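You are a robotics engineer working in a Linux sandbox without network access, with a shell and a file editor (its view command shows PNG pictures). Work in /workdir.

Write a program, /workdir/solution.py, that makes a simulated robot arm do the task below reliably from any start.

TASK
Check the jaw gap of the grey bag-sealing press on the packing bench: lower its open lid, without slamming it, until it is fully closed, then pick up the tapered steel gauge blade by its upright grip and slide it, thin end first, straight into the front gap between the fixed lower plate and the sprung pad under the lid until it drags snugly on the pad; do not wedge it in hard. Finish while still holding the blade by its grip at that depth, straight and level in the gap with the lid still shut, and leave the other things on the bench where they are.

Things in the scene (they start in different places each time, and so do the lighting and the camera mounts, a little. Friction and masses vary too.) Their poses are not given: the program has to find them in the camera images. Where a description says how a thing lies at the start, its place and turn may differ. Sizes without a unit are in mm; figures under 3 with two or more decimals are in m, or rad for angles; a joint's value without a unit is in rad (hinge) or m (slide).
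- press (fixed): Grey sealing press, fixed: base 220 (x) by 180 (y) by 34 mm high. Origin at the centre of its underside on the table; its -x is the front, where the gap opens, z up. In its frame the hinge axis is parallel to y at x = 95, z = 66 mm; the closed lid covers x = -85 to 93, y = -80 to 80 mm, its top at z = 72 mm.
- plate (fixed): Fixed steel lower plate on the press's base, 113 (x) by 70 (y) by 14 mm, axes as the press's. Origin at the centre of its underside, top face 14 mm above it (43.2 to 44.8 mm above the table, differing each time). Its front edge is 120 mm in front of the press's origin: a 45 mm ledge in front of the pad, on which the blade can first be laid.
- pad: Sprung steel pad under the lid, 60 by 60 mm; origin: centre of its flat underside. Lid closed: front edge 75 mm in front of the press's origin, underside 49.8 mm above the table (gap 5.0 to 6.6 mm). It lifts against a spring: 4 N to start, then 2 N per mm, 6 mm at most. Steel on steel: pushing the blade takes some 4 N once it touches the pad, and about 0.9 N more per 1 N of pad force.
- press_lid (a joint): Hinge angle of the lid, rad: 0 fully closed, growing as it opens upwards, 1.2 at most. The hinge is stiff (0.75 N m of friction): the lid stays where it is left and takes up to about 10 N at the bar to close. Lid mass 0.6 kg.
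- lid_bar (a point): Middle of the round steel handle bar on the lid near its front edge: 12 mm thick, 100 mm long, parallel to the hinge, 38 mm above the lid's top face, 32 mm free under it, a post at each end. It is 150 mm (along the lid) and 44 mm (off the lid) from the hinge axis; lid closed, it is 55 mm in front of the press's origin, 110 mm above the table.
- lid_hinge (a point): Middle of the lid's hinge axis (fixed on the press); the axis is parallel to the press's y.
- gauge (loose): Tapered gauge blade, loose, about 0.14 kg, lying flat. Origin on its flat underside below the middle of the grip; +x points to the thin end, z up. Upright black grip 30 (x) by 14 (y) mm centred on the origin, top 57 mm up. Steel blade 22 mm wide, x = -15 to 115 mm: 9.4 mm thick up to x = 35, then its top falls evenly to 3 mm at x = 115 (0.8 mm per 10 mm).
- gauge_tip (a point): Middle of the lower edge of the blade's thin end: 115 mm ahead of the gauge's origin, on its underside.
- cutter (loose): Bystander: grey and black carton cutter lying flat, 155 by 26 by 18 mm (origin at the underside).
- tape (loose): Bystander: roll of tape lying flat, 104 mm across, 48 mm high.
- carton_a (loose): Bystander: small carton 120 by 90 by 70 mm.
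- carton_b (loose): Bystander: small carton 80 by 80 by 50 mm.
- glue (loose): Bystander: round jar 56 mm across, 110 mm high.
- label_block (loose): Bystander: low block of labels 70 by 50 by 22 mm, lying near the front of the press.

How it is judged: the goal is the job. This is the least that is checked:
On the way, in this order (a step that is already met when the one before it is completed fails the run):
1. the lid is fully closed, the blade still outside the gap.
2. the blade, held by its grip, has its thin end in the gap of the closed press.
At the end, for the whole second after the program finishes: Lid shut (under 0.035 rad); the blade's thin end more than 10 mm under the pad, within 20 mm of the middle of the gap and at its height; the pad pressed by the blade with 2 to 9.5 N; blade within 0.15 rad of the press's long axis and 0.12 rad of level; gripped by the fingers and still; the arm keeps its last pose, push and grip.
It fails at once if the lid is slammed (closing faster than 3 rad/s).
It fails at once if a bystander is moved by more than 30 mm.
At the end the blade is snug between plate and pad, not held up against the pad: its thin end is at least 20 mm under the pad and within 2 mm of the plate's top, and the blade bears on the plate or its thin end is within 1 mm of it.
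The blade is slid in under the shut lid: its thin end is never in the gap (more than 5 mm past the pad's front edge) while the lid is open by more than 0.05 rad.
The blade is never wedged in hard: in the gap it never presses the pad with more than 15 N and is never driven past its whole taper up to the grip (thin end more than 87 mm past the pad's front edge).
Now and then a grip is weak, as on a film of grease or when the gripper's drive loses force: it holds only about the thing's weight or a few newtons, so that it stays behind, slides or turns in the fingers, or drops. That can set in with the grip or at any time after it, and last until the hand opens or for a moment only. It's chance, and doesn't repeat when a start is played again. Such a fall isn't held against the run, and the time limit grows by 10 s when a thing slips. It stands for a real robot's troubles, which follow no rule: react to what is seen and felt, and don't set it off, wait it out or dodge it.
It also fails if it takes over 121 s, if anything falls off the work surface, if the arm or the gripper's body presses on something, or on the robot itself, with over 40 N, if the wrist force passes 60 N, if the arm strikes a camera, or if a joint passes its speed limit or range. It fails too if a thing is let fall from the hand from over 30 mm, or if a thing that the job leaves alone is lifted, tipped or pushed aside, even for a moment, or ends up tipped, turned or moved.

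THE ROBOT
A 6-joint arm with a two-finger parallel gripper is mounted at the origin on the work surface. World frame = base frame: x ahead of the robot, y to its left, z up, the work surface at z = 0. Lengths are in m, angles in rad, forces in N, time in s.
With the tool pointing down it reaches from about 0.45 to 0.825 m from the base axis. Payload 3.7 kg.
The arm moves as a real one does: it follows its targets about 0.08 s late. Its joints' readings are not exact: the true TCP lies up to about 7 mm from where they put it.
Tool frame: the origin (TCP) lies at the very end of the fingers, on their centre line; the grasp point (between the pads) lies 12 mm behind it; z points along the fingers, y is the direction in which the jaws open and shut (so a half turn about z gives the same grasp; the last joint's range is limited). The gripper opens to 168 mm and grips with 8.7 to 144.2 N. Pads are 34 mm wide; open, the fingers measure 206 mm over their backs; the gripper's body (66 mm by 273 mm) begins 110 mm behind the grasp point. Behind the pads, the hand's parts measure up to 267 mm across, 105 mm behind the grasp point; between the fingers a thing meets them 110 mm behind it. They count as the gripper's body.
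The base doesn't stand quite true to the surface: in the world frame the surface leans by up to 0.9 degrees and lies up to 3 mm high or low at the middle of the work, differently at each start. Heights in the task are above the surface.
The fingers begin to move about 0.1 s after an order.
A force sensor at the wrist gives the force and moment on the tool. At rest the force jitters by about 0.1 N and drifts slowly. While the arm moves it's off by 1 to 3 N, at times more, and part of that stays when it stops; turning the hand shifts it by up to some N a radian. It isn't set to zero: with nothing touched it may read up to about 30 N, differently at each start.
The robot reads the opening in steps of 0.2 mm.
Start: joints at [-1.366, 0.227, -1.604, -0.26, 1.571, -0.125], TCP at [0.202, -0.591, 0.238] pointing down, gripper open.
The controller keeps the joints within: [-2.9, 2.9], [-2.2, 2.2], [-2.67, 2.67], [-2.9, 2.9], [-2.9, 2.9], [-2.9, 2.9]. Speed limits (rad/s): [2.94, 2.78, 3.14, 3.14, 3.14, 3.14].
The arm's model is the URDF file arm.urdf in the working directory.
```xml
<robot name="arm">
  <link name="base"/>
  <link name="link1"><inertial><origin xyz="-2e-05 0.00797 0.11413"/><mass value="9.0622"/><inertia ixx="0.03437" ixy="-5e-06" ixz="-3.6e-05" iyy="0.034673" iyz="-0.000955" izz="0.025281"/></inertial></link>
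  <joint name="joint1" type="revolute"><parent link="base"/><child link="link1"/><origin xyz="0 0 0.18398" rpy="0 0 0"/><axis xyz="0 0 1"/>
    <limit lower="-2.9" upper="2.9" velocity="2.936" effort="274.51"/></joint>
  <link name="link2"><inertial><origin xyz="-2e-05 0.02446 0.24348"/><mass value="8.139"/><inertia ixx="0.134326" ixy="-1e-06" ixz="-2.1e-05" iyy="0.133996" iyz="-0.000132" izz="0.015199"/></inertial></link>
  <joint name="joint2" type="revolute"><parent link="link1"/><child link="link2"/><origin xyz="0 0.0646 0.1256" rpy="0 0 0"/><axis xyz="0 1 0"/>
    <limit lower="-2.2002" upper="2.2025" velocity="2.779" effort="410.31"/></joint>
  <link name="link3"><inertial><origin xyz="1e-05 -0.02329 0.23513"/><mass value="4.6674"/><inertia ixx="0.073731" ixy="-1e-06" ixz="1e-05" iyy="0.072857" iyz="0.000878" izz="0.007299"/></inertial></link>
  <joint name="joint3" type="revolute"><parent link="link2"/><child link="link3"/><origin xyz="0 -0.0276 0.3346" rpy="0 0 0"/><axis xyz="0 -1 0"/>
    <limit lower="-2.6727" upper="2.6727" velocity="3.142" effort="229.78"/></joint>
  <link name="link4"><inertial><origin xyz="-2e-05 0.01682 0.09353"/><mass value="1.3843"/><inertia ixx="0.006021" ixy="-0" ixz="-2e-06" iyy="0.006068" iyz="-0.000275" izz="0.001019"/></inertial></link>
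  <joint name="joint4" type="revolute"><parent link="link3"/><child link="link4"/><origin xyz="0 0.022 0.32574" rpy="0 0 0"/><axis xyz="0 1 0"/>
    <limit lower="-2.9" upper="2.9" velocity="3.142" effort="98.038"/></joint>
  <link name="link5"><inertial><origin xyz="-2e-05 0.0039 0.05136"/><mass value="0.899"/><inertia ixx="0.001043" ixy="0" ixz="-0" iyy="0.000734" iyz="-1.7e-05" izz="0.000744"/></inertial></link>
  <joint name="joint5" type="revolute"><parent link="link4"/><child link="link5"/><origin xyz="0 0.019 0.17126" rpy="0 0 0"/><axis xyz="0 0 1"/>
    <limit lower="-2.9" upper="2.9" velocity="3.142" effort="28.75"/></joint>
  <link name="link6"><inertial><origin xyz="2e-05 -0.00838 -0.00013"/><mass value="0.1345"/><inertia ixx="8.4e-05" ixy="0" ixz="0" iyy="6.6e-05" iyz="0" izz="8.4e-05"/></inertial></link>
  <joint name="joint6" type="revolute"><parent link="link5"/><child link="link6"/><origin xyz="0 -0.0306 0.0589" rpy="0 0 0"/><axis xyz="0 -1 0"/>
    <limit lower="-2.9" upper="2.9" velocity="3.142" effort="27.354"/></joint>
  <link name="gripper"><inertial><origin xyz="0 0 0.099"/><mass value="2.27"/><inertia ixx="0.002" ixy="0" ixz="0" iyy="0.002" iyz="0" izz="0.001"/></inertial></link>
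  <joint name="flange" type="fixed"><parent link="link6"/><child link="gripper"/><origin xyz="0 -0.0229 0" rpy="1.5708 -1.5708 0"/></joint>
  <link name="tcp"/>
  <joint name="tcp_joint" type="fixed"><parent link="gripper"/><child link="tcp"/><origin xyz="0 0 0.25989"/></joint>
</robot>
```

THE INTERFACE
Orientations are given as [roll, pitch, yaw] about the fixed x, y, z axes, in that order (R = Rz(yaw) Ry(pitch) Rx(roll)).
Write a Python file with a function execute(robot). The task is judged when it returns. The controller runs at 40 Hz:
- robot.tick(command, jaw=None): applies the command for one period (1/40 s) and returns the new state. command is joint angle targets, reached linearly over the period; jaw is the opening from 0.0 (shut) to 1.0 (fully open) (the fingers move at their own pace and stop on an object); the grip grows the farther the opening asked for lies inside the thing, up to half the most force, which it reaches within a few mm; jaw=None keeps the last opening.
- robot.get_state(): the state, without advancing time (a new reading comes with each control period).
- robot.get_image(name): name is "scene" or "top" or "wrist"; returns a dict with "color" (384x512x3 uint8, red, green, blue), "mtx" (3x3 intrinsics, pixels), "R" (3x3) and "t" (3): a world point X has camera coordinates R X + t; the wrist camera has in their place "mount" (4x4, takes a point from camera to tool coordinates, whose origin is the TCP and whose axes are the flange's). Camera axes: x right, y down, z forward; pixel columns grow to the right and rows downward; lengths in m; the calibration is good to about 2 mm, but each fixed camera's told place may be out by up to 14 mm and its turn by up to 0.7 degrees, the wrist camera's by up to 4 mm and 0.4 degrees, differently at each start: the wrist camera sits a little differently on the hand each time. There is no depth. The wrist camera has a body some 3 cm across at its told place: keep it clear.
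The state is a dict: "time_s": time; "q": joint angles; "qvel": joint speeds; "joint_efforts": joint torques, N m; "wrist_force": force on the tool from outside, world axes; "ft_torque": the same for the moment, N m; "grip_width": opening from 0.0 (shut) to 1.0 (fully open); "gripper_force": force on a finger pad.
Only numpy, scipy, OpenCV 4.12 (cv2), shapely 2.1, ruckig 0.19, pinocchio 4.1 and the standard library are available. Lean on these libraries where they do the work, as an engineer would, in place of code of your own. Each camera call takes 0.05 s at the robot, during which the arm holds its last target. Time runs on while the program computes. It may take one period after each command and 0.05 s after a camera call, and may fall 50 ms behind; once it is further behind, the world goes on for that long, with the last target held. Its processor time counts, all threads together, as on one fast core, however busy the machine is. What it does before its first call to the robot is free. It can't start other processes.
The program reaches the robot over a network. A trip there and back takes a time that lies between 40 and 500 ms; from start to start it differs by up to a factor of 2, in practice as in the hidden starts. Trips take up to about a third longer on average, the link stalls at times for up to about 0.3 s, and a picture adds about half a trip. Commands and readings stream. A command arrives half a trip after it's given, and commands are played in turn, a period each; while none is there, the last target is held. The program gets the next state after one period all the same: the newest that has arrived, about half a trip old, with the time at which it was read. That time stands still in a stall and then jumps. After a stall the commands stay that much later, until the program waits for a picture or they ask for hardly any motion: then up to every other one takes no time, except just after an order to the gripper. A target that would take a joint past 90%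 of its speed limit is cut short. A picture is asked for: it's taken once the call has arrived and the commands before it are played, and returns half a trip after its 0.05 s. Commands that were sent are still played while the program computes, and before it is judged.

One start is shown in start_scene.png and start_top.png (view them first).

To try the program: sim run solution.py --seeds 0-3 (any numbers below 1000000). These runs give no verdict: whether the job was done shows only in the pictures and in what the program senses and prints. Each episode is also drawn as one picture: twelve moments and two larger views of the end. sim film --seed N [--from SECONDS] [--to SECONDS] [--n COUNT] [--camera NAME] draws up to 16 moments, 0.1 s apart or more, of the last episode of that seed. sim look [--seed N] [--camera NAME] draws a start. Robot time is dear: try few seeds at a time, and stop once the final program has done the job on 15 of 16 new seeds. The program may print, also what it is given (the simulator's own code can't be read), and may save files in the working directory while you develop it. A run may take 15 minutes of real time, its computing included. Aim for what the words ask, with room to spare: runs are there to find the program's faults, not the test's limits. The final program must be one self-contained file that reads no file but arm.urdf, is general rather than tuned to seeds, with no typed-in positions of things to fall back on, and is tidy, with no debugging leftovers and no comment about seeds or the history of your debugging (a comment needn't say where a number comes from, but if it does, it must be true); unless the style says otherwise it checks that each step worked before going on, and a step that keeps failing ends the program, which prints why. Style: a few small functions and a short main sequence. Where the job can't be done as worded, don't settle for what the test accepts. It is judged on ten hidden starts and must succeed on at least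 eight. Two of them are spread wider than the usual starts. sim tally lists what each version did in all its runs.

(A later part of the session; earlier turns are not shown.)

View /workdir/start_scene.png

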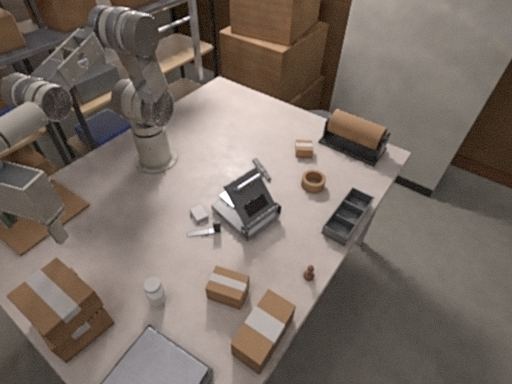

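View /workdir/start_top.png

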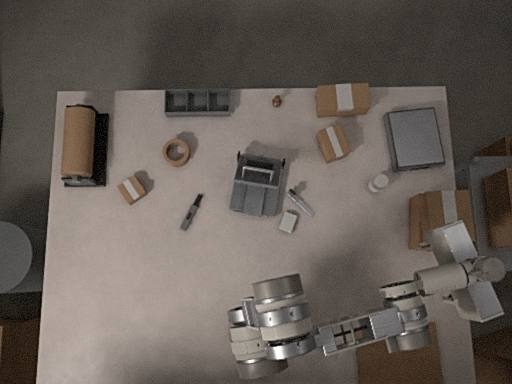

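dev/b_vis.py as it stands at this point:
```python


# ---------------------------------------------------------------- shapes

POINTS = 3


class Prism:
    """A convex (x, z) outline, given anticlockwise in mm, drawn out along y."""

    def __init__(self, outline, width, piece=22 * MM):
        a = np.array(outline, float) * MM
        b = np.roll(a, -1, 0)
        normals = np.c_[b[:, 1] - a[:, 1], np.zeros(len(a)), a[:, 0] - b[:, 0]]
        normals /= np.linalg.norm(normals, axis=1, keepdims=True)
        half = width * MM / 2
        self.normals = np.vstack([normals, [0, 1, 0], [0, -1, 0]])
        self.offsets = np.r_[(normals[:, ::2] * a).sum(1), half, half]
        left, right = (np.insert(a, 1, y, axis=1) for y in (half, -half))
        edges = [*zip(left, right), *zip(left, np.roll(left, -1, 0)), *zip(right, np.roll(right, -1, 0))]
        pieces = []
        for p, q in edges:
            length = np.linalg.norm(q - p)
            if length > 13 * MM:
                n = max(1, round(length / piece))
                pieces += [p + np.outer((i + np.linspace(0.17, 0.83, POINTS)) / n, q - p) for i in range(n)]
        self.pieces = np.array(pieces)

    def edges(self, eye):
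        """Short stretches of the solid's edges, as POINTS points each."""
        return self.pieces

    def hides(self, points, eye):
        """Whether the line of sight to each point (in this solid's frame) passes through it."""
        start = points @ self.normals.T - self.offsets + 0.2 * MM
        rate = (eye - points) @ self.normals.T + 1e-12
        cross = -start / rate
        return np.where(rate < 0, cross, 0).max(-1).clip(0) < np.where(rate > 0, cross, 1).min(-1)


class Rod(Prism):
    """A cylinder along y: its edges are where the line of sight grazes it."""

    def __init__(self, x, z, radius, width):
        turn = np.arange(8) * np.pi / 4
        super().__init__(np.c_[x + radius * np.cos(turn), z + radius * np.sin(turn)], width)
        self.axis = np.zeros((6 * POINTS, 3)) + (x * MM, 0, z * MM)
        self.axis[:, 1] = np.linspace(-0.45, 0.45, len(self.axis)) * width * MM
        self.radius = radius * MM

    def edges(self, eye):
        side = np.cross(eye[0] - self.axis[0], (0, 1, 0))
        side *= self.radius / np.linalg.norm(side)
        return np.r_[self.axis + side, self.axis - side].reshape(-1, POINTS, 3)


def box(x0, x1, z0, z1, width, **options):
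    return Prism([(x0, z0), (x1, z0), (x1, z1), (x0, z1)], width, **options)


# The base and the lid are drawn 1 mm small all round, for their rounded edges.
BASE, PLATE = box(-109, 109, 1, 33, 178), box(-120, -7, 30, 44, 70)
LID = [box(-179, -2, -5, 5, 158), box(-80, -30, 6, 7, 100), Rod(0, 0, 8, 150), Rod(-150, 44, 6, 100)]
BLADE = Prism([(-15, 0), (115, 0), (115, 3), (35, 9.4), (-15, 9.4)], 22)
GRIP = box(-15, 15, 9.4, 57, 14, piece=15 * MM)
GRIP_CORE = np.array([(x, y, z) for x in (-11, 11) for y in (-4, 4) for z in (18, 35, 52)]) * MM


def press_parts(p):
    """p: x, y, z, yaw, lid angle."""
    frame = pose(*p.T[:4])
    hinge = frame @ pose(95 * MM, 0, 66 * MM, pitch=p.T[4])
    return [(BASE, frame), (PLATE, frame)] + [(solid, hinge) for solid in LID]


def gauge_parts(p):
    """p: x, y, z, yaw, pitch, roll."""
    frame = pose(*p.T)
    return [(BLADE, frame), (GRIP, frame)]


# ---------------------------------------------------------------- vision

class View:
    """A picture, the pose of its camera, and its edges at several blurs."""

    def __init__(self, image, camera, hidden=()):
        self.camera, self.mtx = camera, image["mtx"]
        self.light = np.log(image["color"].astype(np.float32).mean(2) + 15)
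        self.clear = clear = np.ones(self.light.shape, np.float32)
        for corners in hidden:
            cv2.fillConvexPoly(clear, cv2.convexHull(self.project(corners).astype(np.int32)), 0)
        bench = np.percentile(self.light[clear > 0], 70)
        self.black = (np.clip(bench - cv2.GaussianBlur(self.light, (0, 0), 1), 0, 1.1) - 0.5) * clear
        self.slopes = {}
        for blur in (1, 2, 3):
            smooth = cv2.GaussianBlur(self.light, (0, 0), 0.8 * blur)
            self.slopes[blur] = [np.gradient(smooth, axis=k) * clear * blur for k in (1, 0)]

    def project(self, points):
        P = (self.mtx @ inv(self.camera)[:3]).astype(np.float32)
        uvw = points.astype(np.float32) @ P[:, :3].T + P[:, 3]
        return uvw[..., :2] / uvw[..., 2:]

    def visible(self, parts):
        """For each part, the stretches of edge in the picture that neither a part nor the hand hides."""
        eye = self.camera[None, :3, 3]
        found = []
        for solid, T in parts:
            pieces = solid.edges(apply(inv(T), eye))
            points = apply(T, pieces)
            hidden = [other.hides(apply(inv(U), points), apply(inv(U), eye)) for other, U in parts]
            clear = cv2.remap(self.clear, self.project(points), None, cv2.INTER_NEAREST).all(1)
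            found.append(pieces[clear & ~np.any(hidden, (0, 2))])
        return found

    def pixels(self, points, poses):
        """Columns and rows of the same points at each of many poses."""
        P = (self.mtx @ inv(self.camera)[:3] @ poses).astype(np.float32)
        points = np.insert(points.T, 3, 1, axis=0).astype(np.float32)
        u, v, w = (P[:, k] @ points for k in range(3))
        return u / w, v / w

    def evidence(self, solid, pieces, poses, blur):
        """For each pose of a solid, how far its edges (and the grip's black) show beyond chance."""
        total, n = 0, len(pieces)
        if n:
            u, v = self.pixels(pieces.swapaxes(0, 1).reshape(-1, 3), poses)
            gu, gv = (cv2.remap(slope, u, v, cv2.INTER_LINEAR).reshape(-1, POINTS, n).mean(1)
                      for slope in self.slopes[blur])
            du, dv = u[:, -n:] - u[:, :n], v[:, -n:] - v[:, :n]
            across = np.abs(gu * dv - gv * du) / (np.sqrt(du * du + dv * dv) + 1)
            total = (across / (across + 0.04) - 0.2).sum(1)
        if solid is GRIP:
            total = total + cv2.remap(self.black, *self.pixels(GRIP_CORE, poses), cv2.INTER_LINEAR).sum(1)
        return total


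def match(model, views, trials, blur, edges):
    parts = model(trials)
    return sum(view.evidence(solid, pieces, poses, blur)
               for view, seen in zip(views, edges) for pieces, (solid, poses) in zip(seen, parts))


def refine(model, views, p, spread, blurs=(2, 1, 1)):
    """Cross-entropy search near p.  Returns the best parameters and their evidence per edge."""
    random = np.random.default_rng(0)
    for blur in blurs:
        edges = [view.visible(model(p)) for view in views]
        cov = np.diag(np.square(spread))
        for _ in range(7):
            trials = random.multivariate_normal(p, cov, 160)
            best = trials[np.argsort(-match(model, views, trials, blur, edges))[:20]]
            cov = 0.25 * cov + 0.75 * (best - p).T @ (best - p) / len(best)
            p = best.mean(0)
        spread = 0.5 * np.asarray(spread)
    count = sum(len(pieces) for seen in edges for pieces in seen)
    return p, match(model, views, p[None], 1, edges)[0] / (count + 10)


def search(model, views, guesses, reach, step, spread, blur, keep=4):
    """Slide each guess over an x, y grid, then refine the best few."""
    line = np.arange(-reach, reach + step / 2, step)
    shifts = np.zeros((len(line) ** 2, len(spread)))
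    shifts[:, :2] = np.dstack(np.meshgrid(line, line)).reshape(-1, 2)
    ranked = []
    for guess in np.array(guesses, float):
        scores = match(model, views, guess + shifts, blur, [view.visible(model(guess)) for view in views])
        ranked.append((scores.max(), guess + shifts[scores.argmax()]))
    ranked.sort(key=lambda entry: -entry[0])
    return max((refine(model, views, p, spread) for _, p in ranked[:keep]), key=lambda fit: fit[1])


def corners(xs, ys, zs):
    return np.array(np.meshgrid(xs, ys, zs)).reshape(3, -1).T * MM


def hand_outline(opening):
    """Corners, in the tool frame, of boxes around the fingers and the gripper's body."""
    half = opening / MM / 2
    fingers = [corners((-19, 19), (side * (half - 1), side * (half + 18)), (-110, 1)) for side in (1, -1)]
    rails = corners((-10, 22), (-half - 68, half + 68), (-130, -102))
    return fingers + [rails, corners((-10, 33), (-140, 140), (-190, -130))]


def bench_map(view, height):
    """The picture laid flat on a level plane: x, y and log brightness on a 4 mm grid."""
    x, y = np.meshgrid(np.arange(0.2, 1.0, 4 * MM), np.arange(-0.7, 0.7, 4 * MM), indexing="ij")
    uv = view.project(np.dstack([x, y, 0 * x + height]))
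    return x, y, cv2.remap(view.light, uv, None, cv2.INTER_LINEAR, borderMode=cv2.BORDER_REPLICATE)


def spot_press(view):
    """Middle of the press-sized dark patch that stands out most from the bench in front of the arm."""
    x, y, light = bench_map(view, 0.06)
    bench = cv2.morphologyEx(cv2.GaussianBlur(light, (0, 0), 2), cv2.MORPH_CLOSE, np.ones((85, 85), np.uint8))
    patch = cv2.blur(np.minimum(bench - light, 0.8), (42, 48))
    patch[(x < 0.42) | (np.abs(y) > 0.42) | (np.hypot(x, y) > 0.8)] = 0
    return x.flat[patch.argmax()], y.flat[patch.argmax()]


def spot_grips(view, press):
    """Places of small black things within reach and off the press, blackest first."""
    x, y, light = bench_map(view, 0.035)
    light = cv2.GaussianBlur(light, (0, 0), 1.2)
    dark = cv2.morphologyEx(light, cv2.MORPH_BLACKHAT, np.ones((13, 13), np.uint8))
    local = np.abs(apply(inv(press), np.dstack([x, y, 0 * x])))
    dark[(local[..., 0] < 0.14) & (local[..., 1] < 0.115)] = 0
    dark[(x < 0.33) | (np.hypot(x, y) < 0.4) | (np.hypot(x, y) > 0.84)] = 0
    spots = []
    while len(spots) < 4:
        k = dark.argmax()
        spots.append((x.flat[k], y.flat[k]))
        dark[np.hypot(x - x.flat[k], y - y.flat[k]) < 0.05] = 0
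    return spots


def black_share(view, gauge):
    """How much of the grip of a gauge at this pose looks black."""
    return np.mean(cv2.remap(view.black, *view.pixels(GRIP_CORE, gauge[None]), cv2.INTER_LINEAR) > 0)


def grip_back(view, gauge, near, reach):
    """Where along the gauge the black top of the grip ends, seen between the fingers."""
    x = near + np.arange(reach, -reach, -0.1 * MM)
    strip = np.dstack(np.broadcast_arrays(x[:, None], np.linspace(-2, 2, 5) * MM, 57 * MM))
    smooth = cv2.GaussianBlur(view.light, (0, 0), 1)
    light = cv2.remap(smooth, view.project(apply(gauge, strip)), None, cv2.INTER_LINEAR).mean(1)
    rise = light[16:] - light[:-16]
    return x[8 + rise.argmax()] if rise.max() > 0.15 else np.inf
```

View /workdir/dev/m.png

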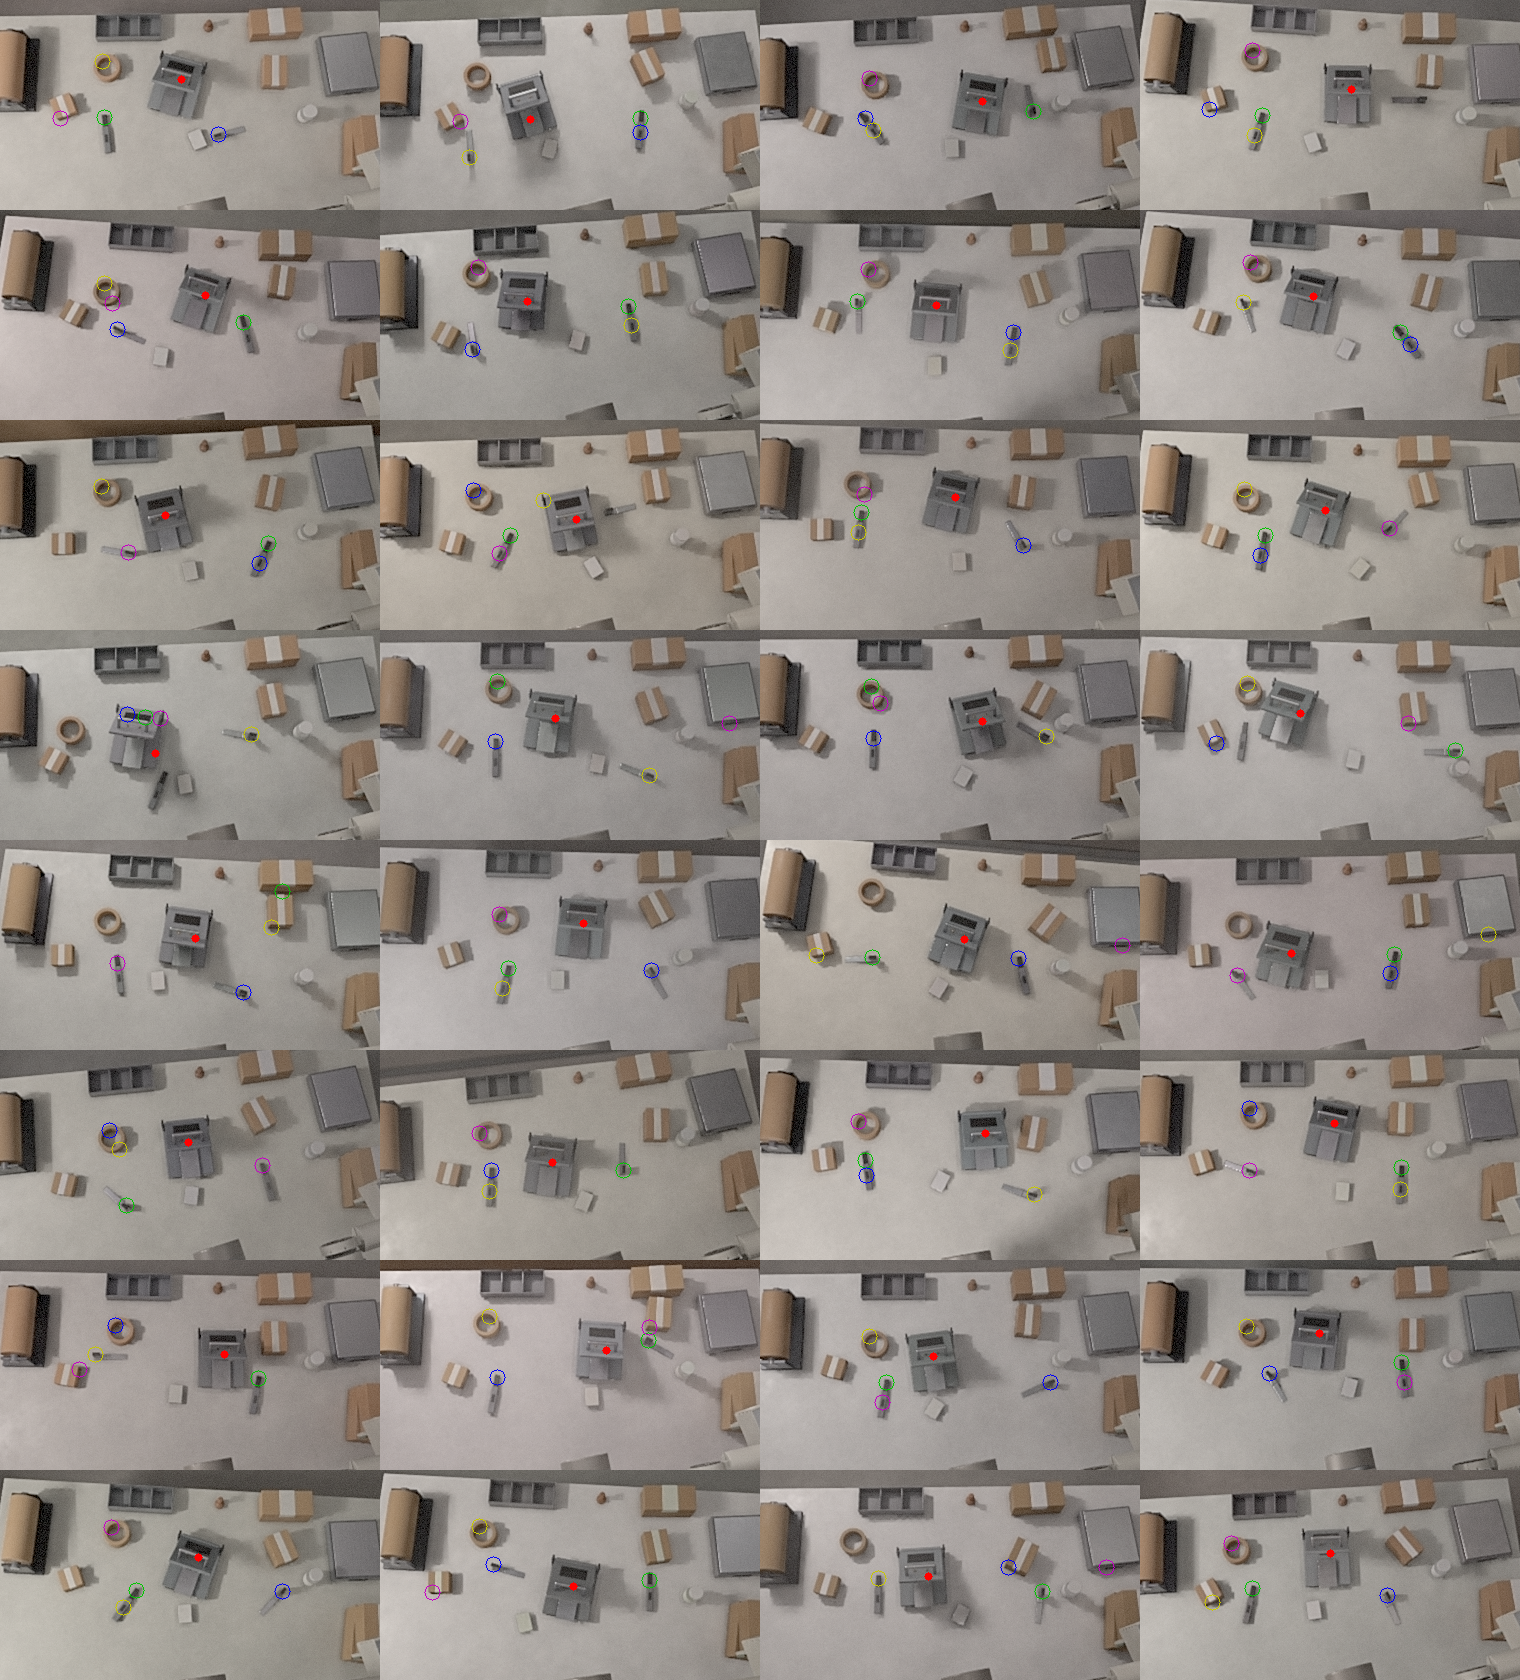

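```bash
cd /workdir; python3 - <<'E'
s=open('dev/b_vis.py').read()
a=s.index("def bench_map");b=s.index("def corners")
s=s[:a]+'''def bench_map(view, layer, height):
    """A layer of the picture laid flat on a level plane: x, y and its values on a 4 mm grid."""
    x, y = np.meshgrid(np.arange(0.1, 1.0, 4 * MM), np.arange(-0.7, 0.7, 4 * MM), indexing="ij")
    uv = view.project(np.dstack([x, y, 0 * x + height]))
    return x, y, cv2.remap(layer, uv, None, cv2.INTER_LINEAR)


def spot_press(view):
    """Rough parameters of the press: its outline, fitted around the darkest patch of its size."""
    x, y, light = bench_map(view, view.light, 0.06)
    bench = cv2.morphologyEx(cv2.GaussianBlur(light, (0, 0), 2), cv2.MORPH_CLOSE, np.ones((85, 85), np.uint8))
    patch = cv2.blur(np.minimum(bench - light, 1.0), (42, 48))
    patch[(x < 0.42) | (np.abs(y) > 0.42) | (np.hypot(x, y) > 0.8)] = 0
    guesses = [(x.flat[patch.argmax()], y.flat[patch.argmax()], 0, yaw, lid)
               for yaw in np.arange(-0.84, 0.85, 0.12) for lid in (0.5, 0.7, 0.9, 1.1)]
    return search(press_parts, [view], guesses, 0.12, 10 * MM, [5 * MM, 5 * MM, 0, 0.05, 0.08], 2, 4)[0]


def spot_grips(view, press, count):
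    """Places of small, dark, colourless things within reach and off the press, darkest first."""
    x, y, light = bench_map(view, view.light, 0.035)
    dark = cv2.morphologyEx(cv2.GaussianBlur(light, (0, 0), 1.2), cv2.MORPH_BLACKHAT, np.ones((15, 15), np.uint8))
    tint = bench_map(view, cv2.GaussianBlur(view.tint, (0, 0), 2), 0.035)[2]
    local = np.abs(apply(inv(press), np.dstack([x, y, 0 * x])))
    dark[(local[..., 0] < 0.125) & (local[..., 1] < 0.105)] = 0
    dark[(tint > 0.15) | (bench_map(view, view.clear, 0.035)[2] < 1)] = 0
    dark[(x < 0.2) | (np.hypot(x, y) < 0.33) | (np.hypot(x, y) > 0.84)] = 0
    spots = []
    for _ in range(count):
        spots.append((x.flat[dark.argmax()], y.flat[dark.argmax()]))
        dark[np.hypot(x - spots[-1][0], y - spots[-1][1]) < 0.04] = 0
    return spots


'''+s[b:]
s=s.replace('''        self.light = np.log(image["color"].astype(np.float32).mean(2) + 15)
''','''        color = image["color"].astype(np.float32) + 15
        self.light = np.log(color.mean(2))
        tint = np.log(color[..., 0] / color[..., 2])
        self.tint = tint - np.median(tint)
''')
open('dev/b_vis.py','w').write(s)
E
OMP_NUM_THREADS=1 python3 -c "
exec(open('dev/an.py').read())
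R=load('dev/rec/m1_04530.pkl');c=R['views'][0][1];L=[]
for i in list(range(1,9))+list(range(11,35)):
  im=dict(R['ims'][0],color=cv2.imread(f'pics/look_{i}.png')[...,::-1]);v=View(im,c);t=time.process_time();p=spot_press(v);print(p,time.process_time()-t)
  o=draw(im,v,press_parts(p),1,False)
  for k,(a,b) in enumerate(spot_grips(v,pose(*p[:4]),6)): cv2.circle(o,tuple(v.project(np.array([a,b,.035])).astype(int)),8,[(0,200,0),(255,0,0),(0,200,200),(200,0,200),(0,0,0),(255,255,255)][k],1)
  L.append(o[80:290,70:450])
sheet(L,4)
"
```

View /workdir/dev/m.png

```text
(np.float64(0.6480000000000004), np.float64(0.00400000000000067)) 0.007302551999999962
Traceback (most recent call last):
  File "<string>", line 6, in <module>
    o=draw(im,v,press_parts(p),1,False)
                ~~~~~~~~~~~^^^
  File "<string>", line 71, in press_parts
AttributeError: 'tuple' object has no attribute 'T'
```

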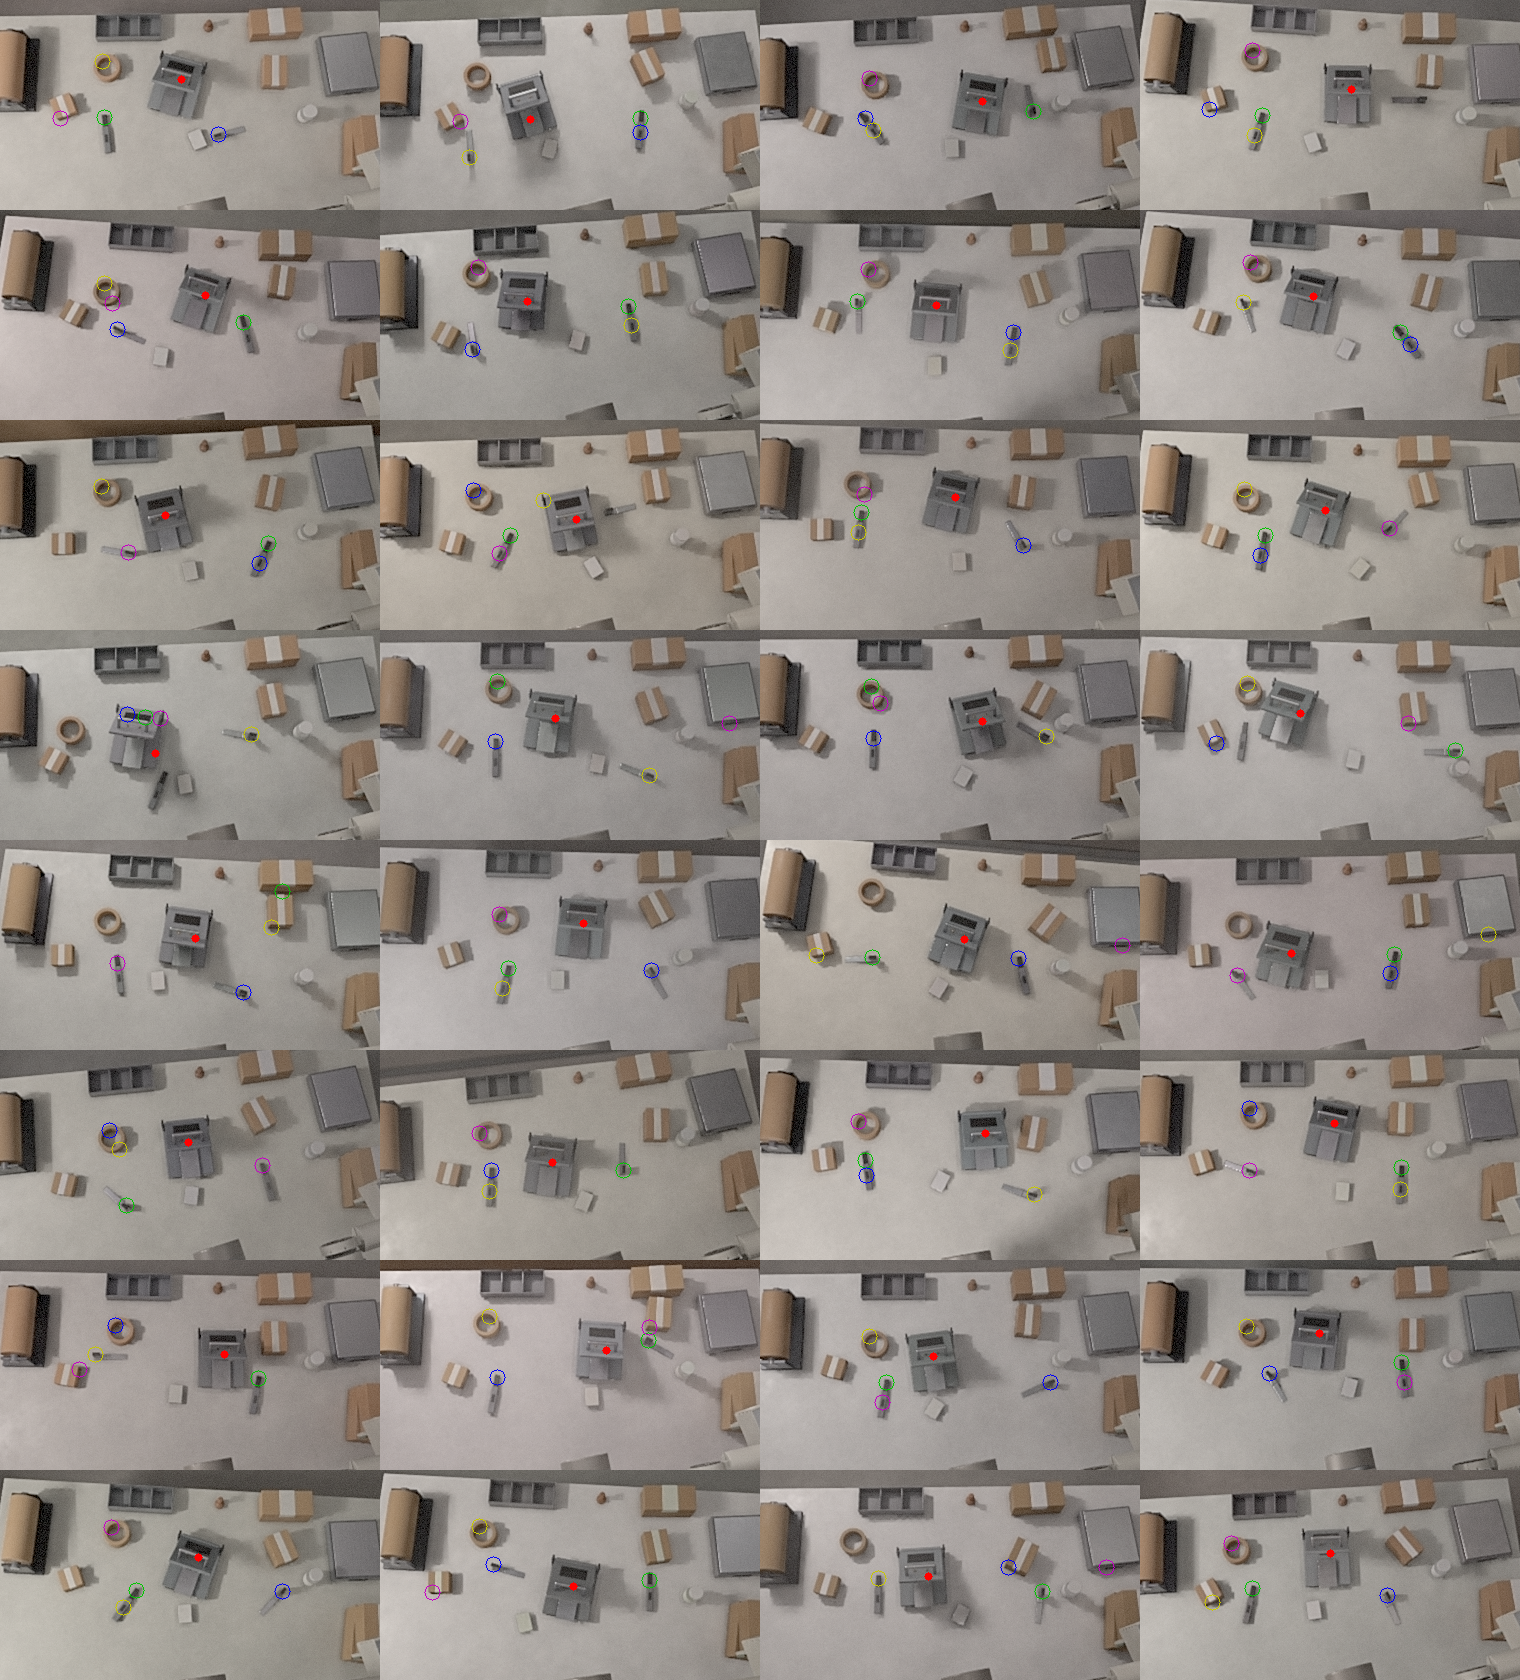

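```bash
cd /workdir; python3 - <<'E'
s=open('dev/b_vis.py').read()
a=s.rindex("def corners");b=s.index("def black_share")
s=s[:a]+s[b:]
open('dev/b_vis.py','w').write(s)
E
grep -n "^def \|^class " dev/b_vis.py
OMP_NUM_THREADS=1 python3 -c "
exec(open('dev/an.py').read())
R=load('dev/rec/m1_04530.pkl');c=R['views'][0][1];L=[]
for i in list(range(1,9))+list(range(11,35)):
  im=dict(R['ims'][0],color=cv2.imread(f'pics/look_{i}.png')[...,::-1]);v=View(im,c);t=time.process_time();p=spot_press(v);print(p,time.process_time()-t)
  o=draw(im,v,press_parts(p),1,False)
  for k,(a,b) in enumerate(spot_grips(v,pose(*p[:4]),6)): cv2.circle(o,tuple(v.project(np.array([a,b,.035])).astype(int)),8,[(0,200,0),(255,0,0),(0,200,200),(200,0,200),(0,0,0),(255,255,255)][k],1)
  L.append(o[80:290,70:450])
sheet(L,4)
"
```

View /workdir/dev/m.png

```text
8:class Prism:
41:class Rod(Prism):
57:def box(x0, x1, z0, z1, width, **options):
69:def press_parts(p):
76:def gauge_parts(p):
84:class View:
142:def match(model, views, trials, blur, edges):
148:def refine(model, views, p, spread, blurs=(2, 1, 1)):
164:def search(model, views, guesses, reach, step, spread, blur, keep=4):
177:def corners(xs, ys, zs):
181:def hand_outline(opening):
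189:def bench_map(view, layer, height):
196:def spot_press(view):
207:def spot_grips(view, press, count):
223:def black_share(view, gauge):
228:def grip_back(view, gauge, near, reach):
[ 0.6324  0.0281  0.     -0.3689  0.7181] 0.897326671
[ 0.5605  0.1474 -0.      0.22    0.7301] 0.8973723970000003
[ 0.5513 -0.1302 -0.     -0.2867  0.6257] 0.9597284269999999
[ 0.5939 -0.0874  0.     -0.1131  0.7553] 0.7083168090000003
[ 0.6134 -0.0623 -0.     -0.4304  0.8777] 0.9911511449999999
[ 0.6281  0.1593  0.     -0.1391  0.5164] 0.9533891580000002
[ 0.5703  0.0367  0.     -0.1914  0.7293] 1.1430466049999994
[ 0.6161  0.06    0.     -0.3394  0.8111] 1.0943963519999995
[0.5789 0.0784 0.     0.1609 0.6322] 1.072005235999999
[ 0.575  -0.0209 -0.      0.1117  0.5024] 1.1120072299999997
[ 0.6468 -0.0292  0.     -0.3155  0.6389] 1.0133536989999996
[ 0.5999  0.016   0.     -0.3834  0.9254] 1.0696759570000012
[ 0.5634  0.1857  0.     -0.2227  0.8147] 0.9940525939999993
[ 0.613   0.0542  0.     -0.2148  0.8853] 1.0623490569999987
[ 0.5969 -0.1279  0.      0.1297  0.6545] 1.0644891859999994
[ 0.6539  0.1361 -0.     -0.3862  0.667 ] 1.123624165999999
[ 0.5898 -0.0037 -0.     -0.2405  0.5106] 1.0866303719999983
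[ 0.6162 -0.0632  0.     -0.2004  0.7457] 0.8642017259999974
[ 0.5745 -0.0529 -0.     -0.4028  0.6651] 1.0419605410000017
[ 0.5252  0.1596  0.     -0.3143  0.6214] 1.105351388999999
[ 0.5839 -0.0124  0.      0.0224  0.7461] 1.077537434
[ 0.5177  0.0635  0.     -0.2317  0.8571] 1.094460215999998
[ 0.6018 -0.1504  0.     -0.0221  0.6226] 1.0750618450000005
[ 0.6507 -0.0293  0.     -0.3129  0.7524] 1.1114092250000027
[ 0.5661 -0.1389  0.     -0.1013  0.879 ] 0.9963028189999967
[ 0.6059 -0.1402 -0.     -0.1722  0.5394] 0.7671870070000004
[ 0.5769  0.0473 -0.      0.0629  0.6671] 0.9447975190000015
[ 0.658   0.0338  0.     -0.2125  0.5929] 1.093194839999999
[ 0.5906 -0.0302 -0.     -0.4137  0.6745] 1.0402194690000002
[ 0.4985 -0.0165  0.     -0.294   0.4957] 1.0421152119999988
[ 0.5584  0.0876 -0.     -0.0253  0.6677] 1.0219576239999952
[ 0.6258 -0.01    0.     -0.0442  0.9136] 0.9036201160000061
```

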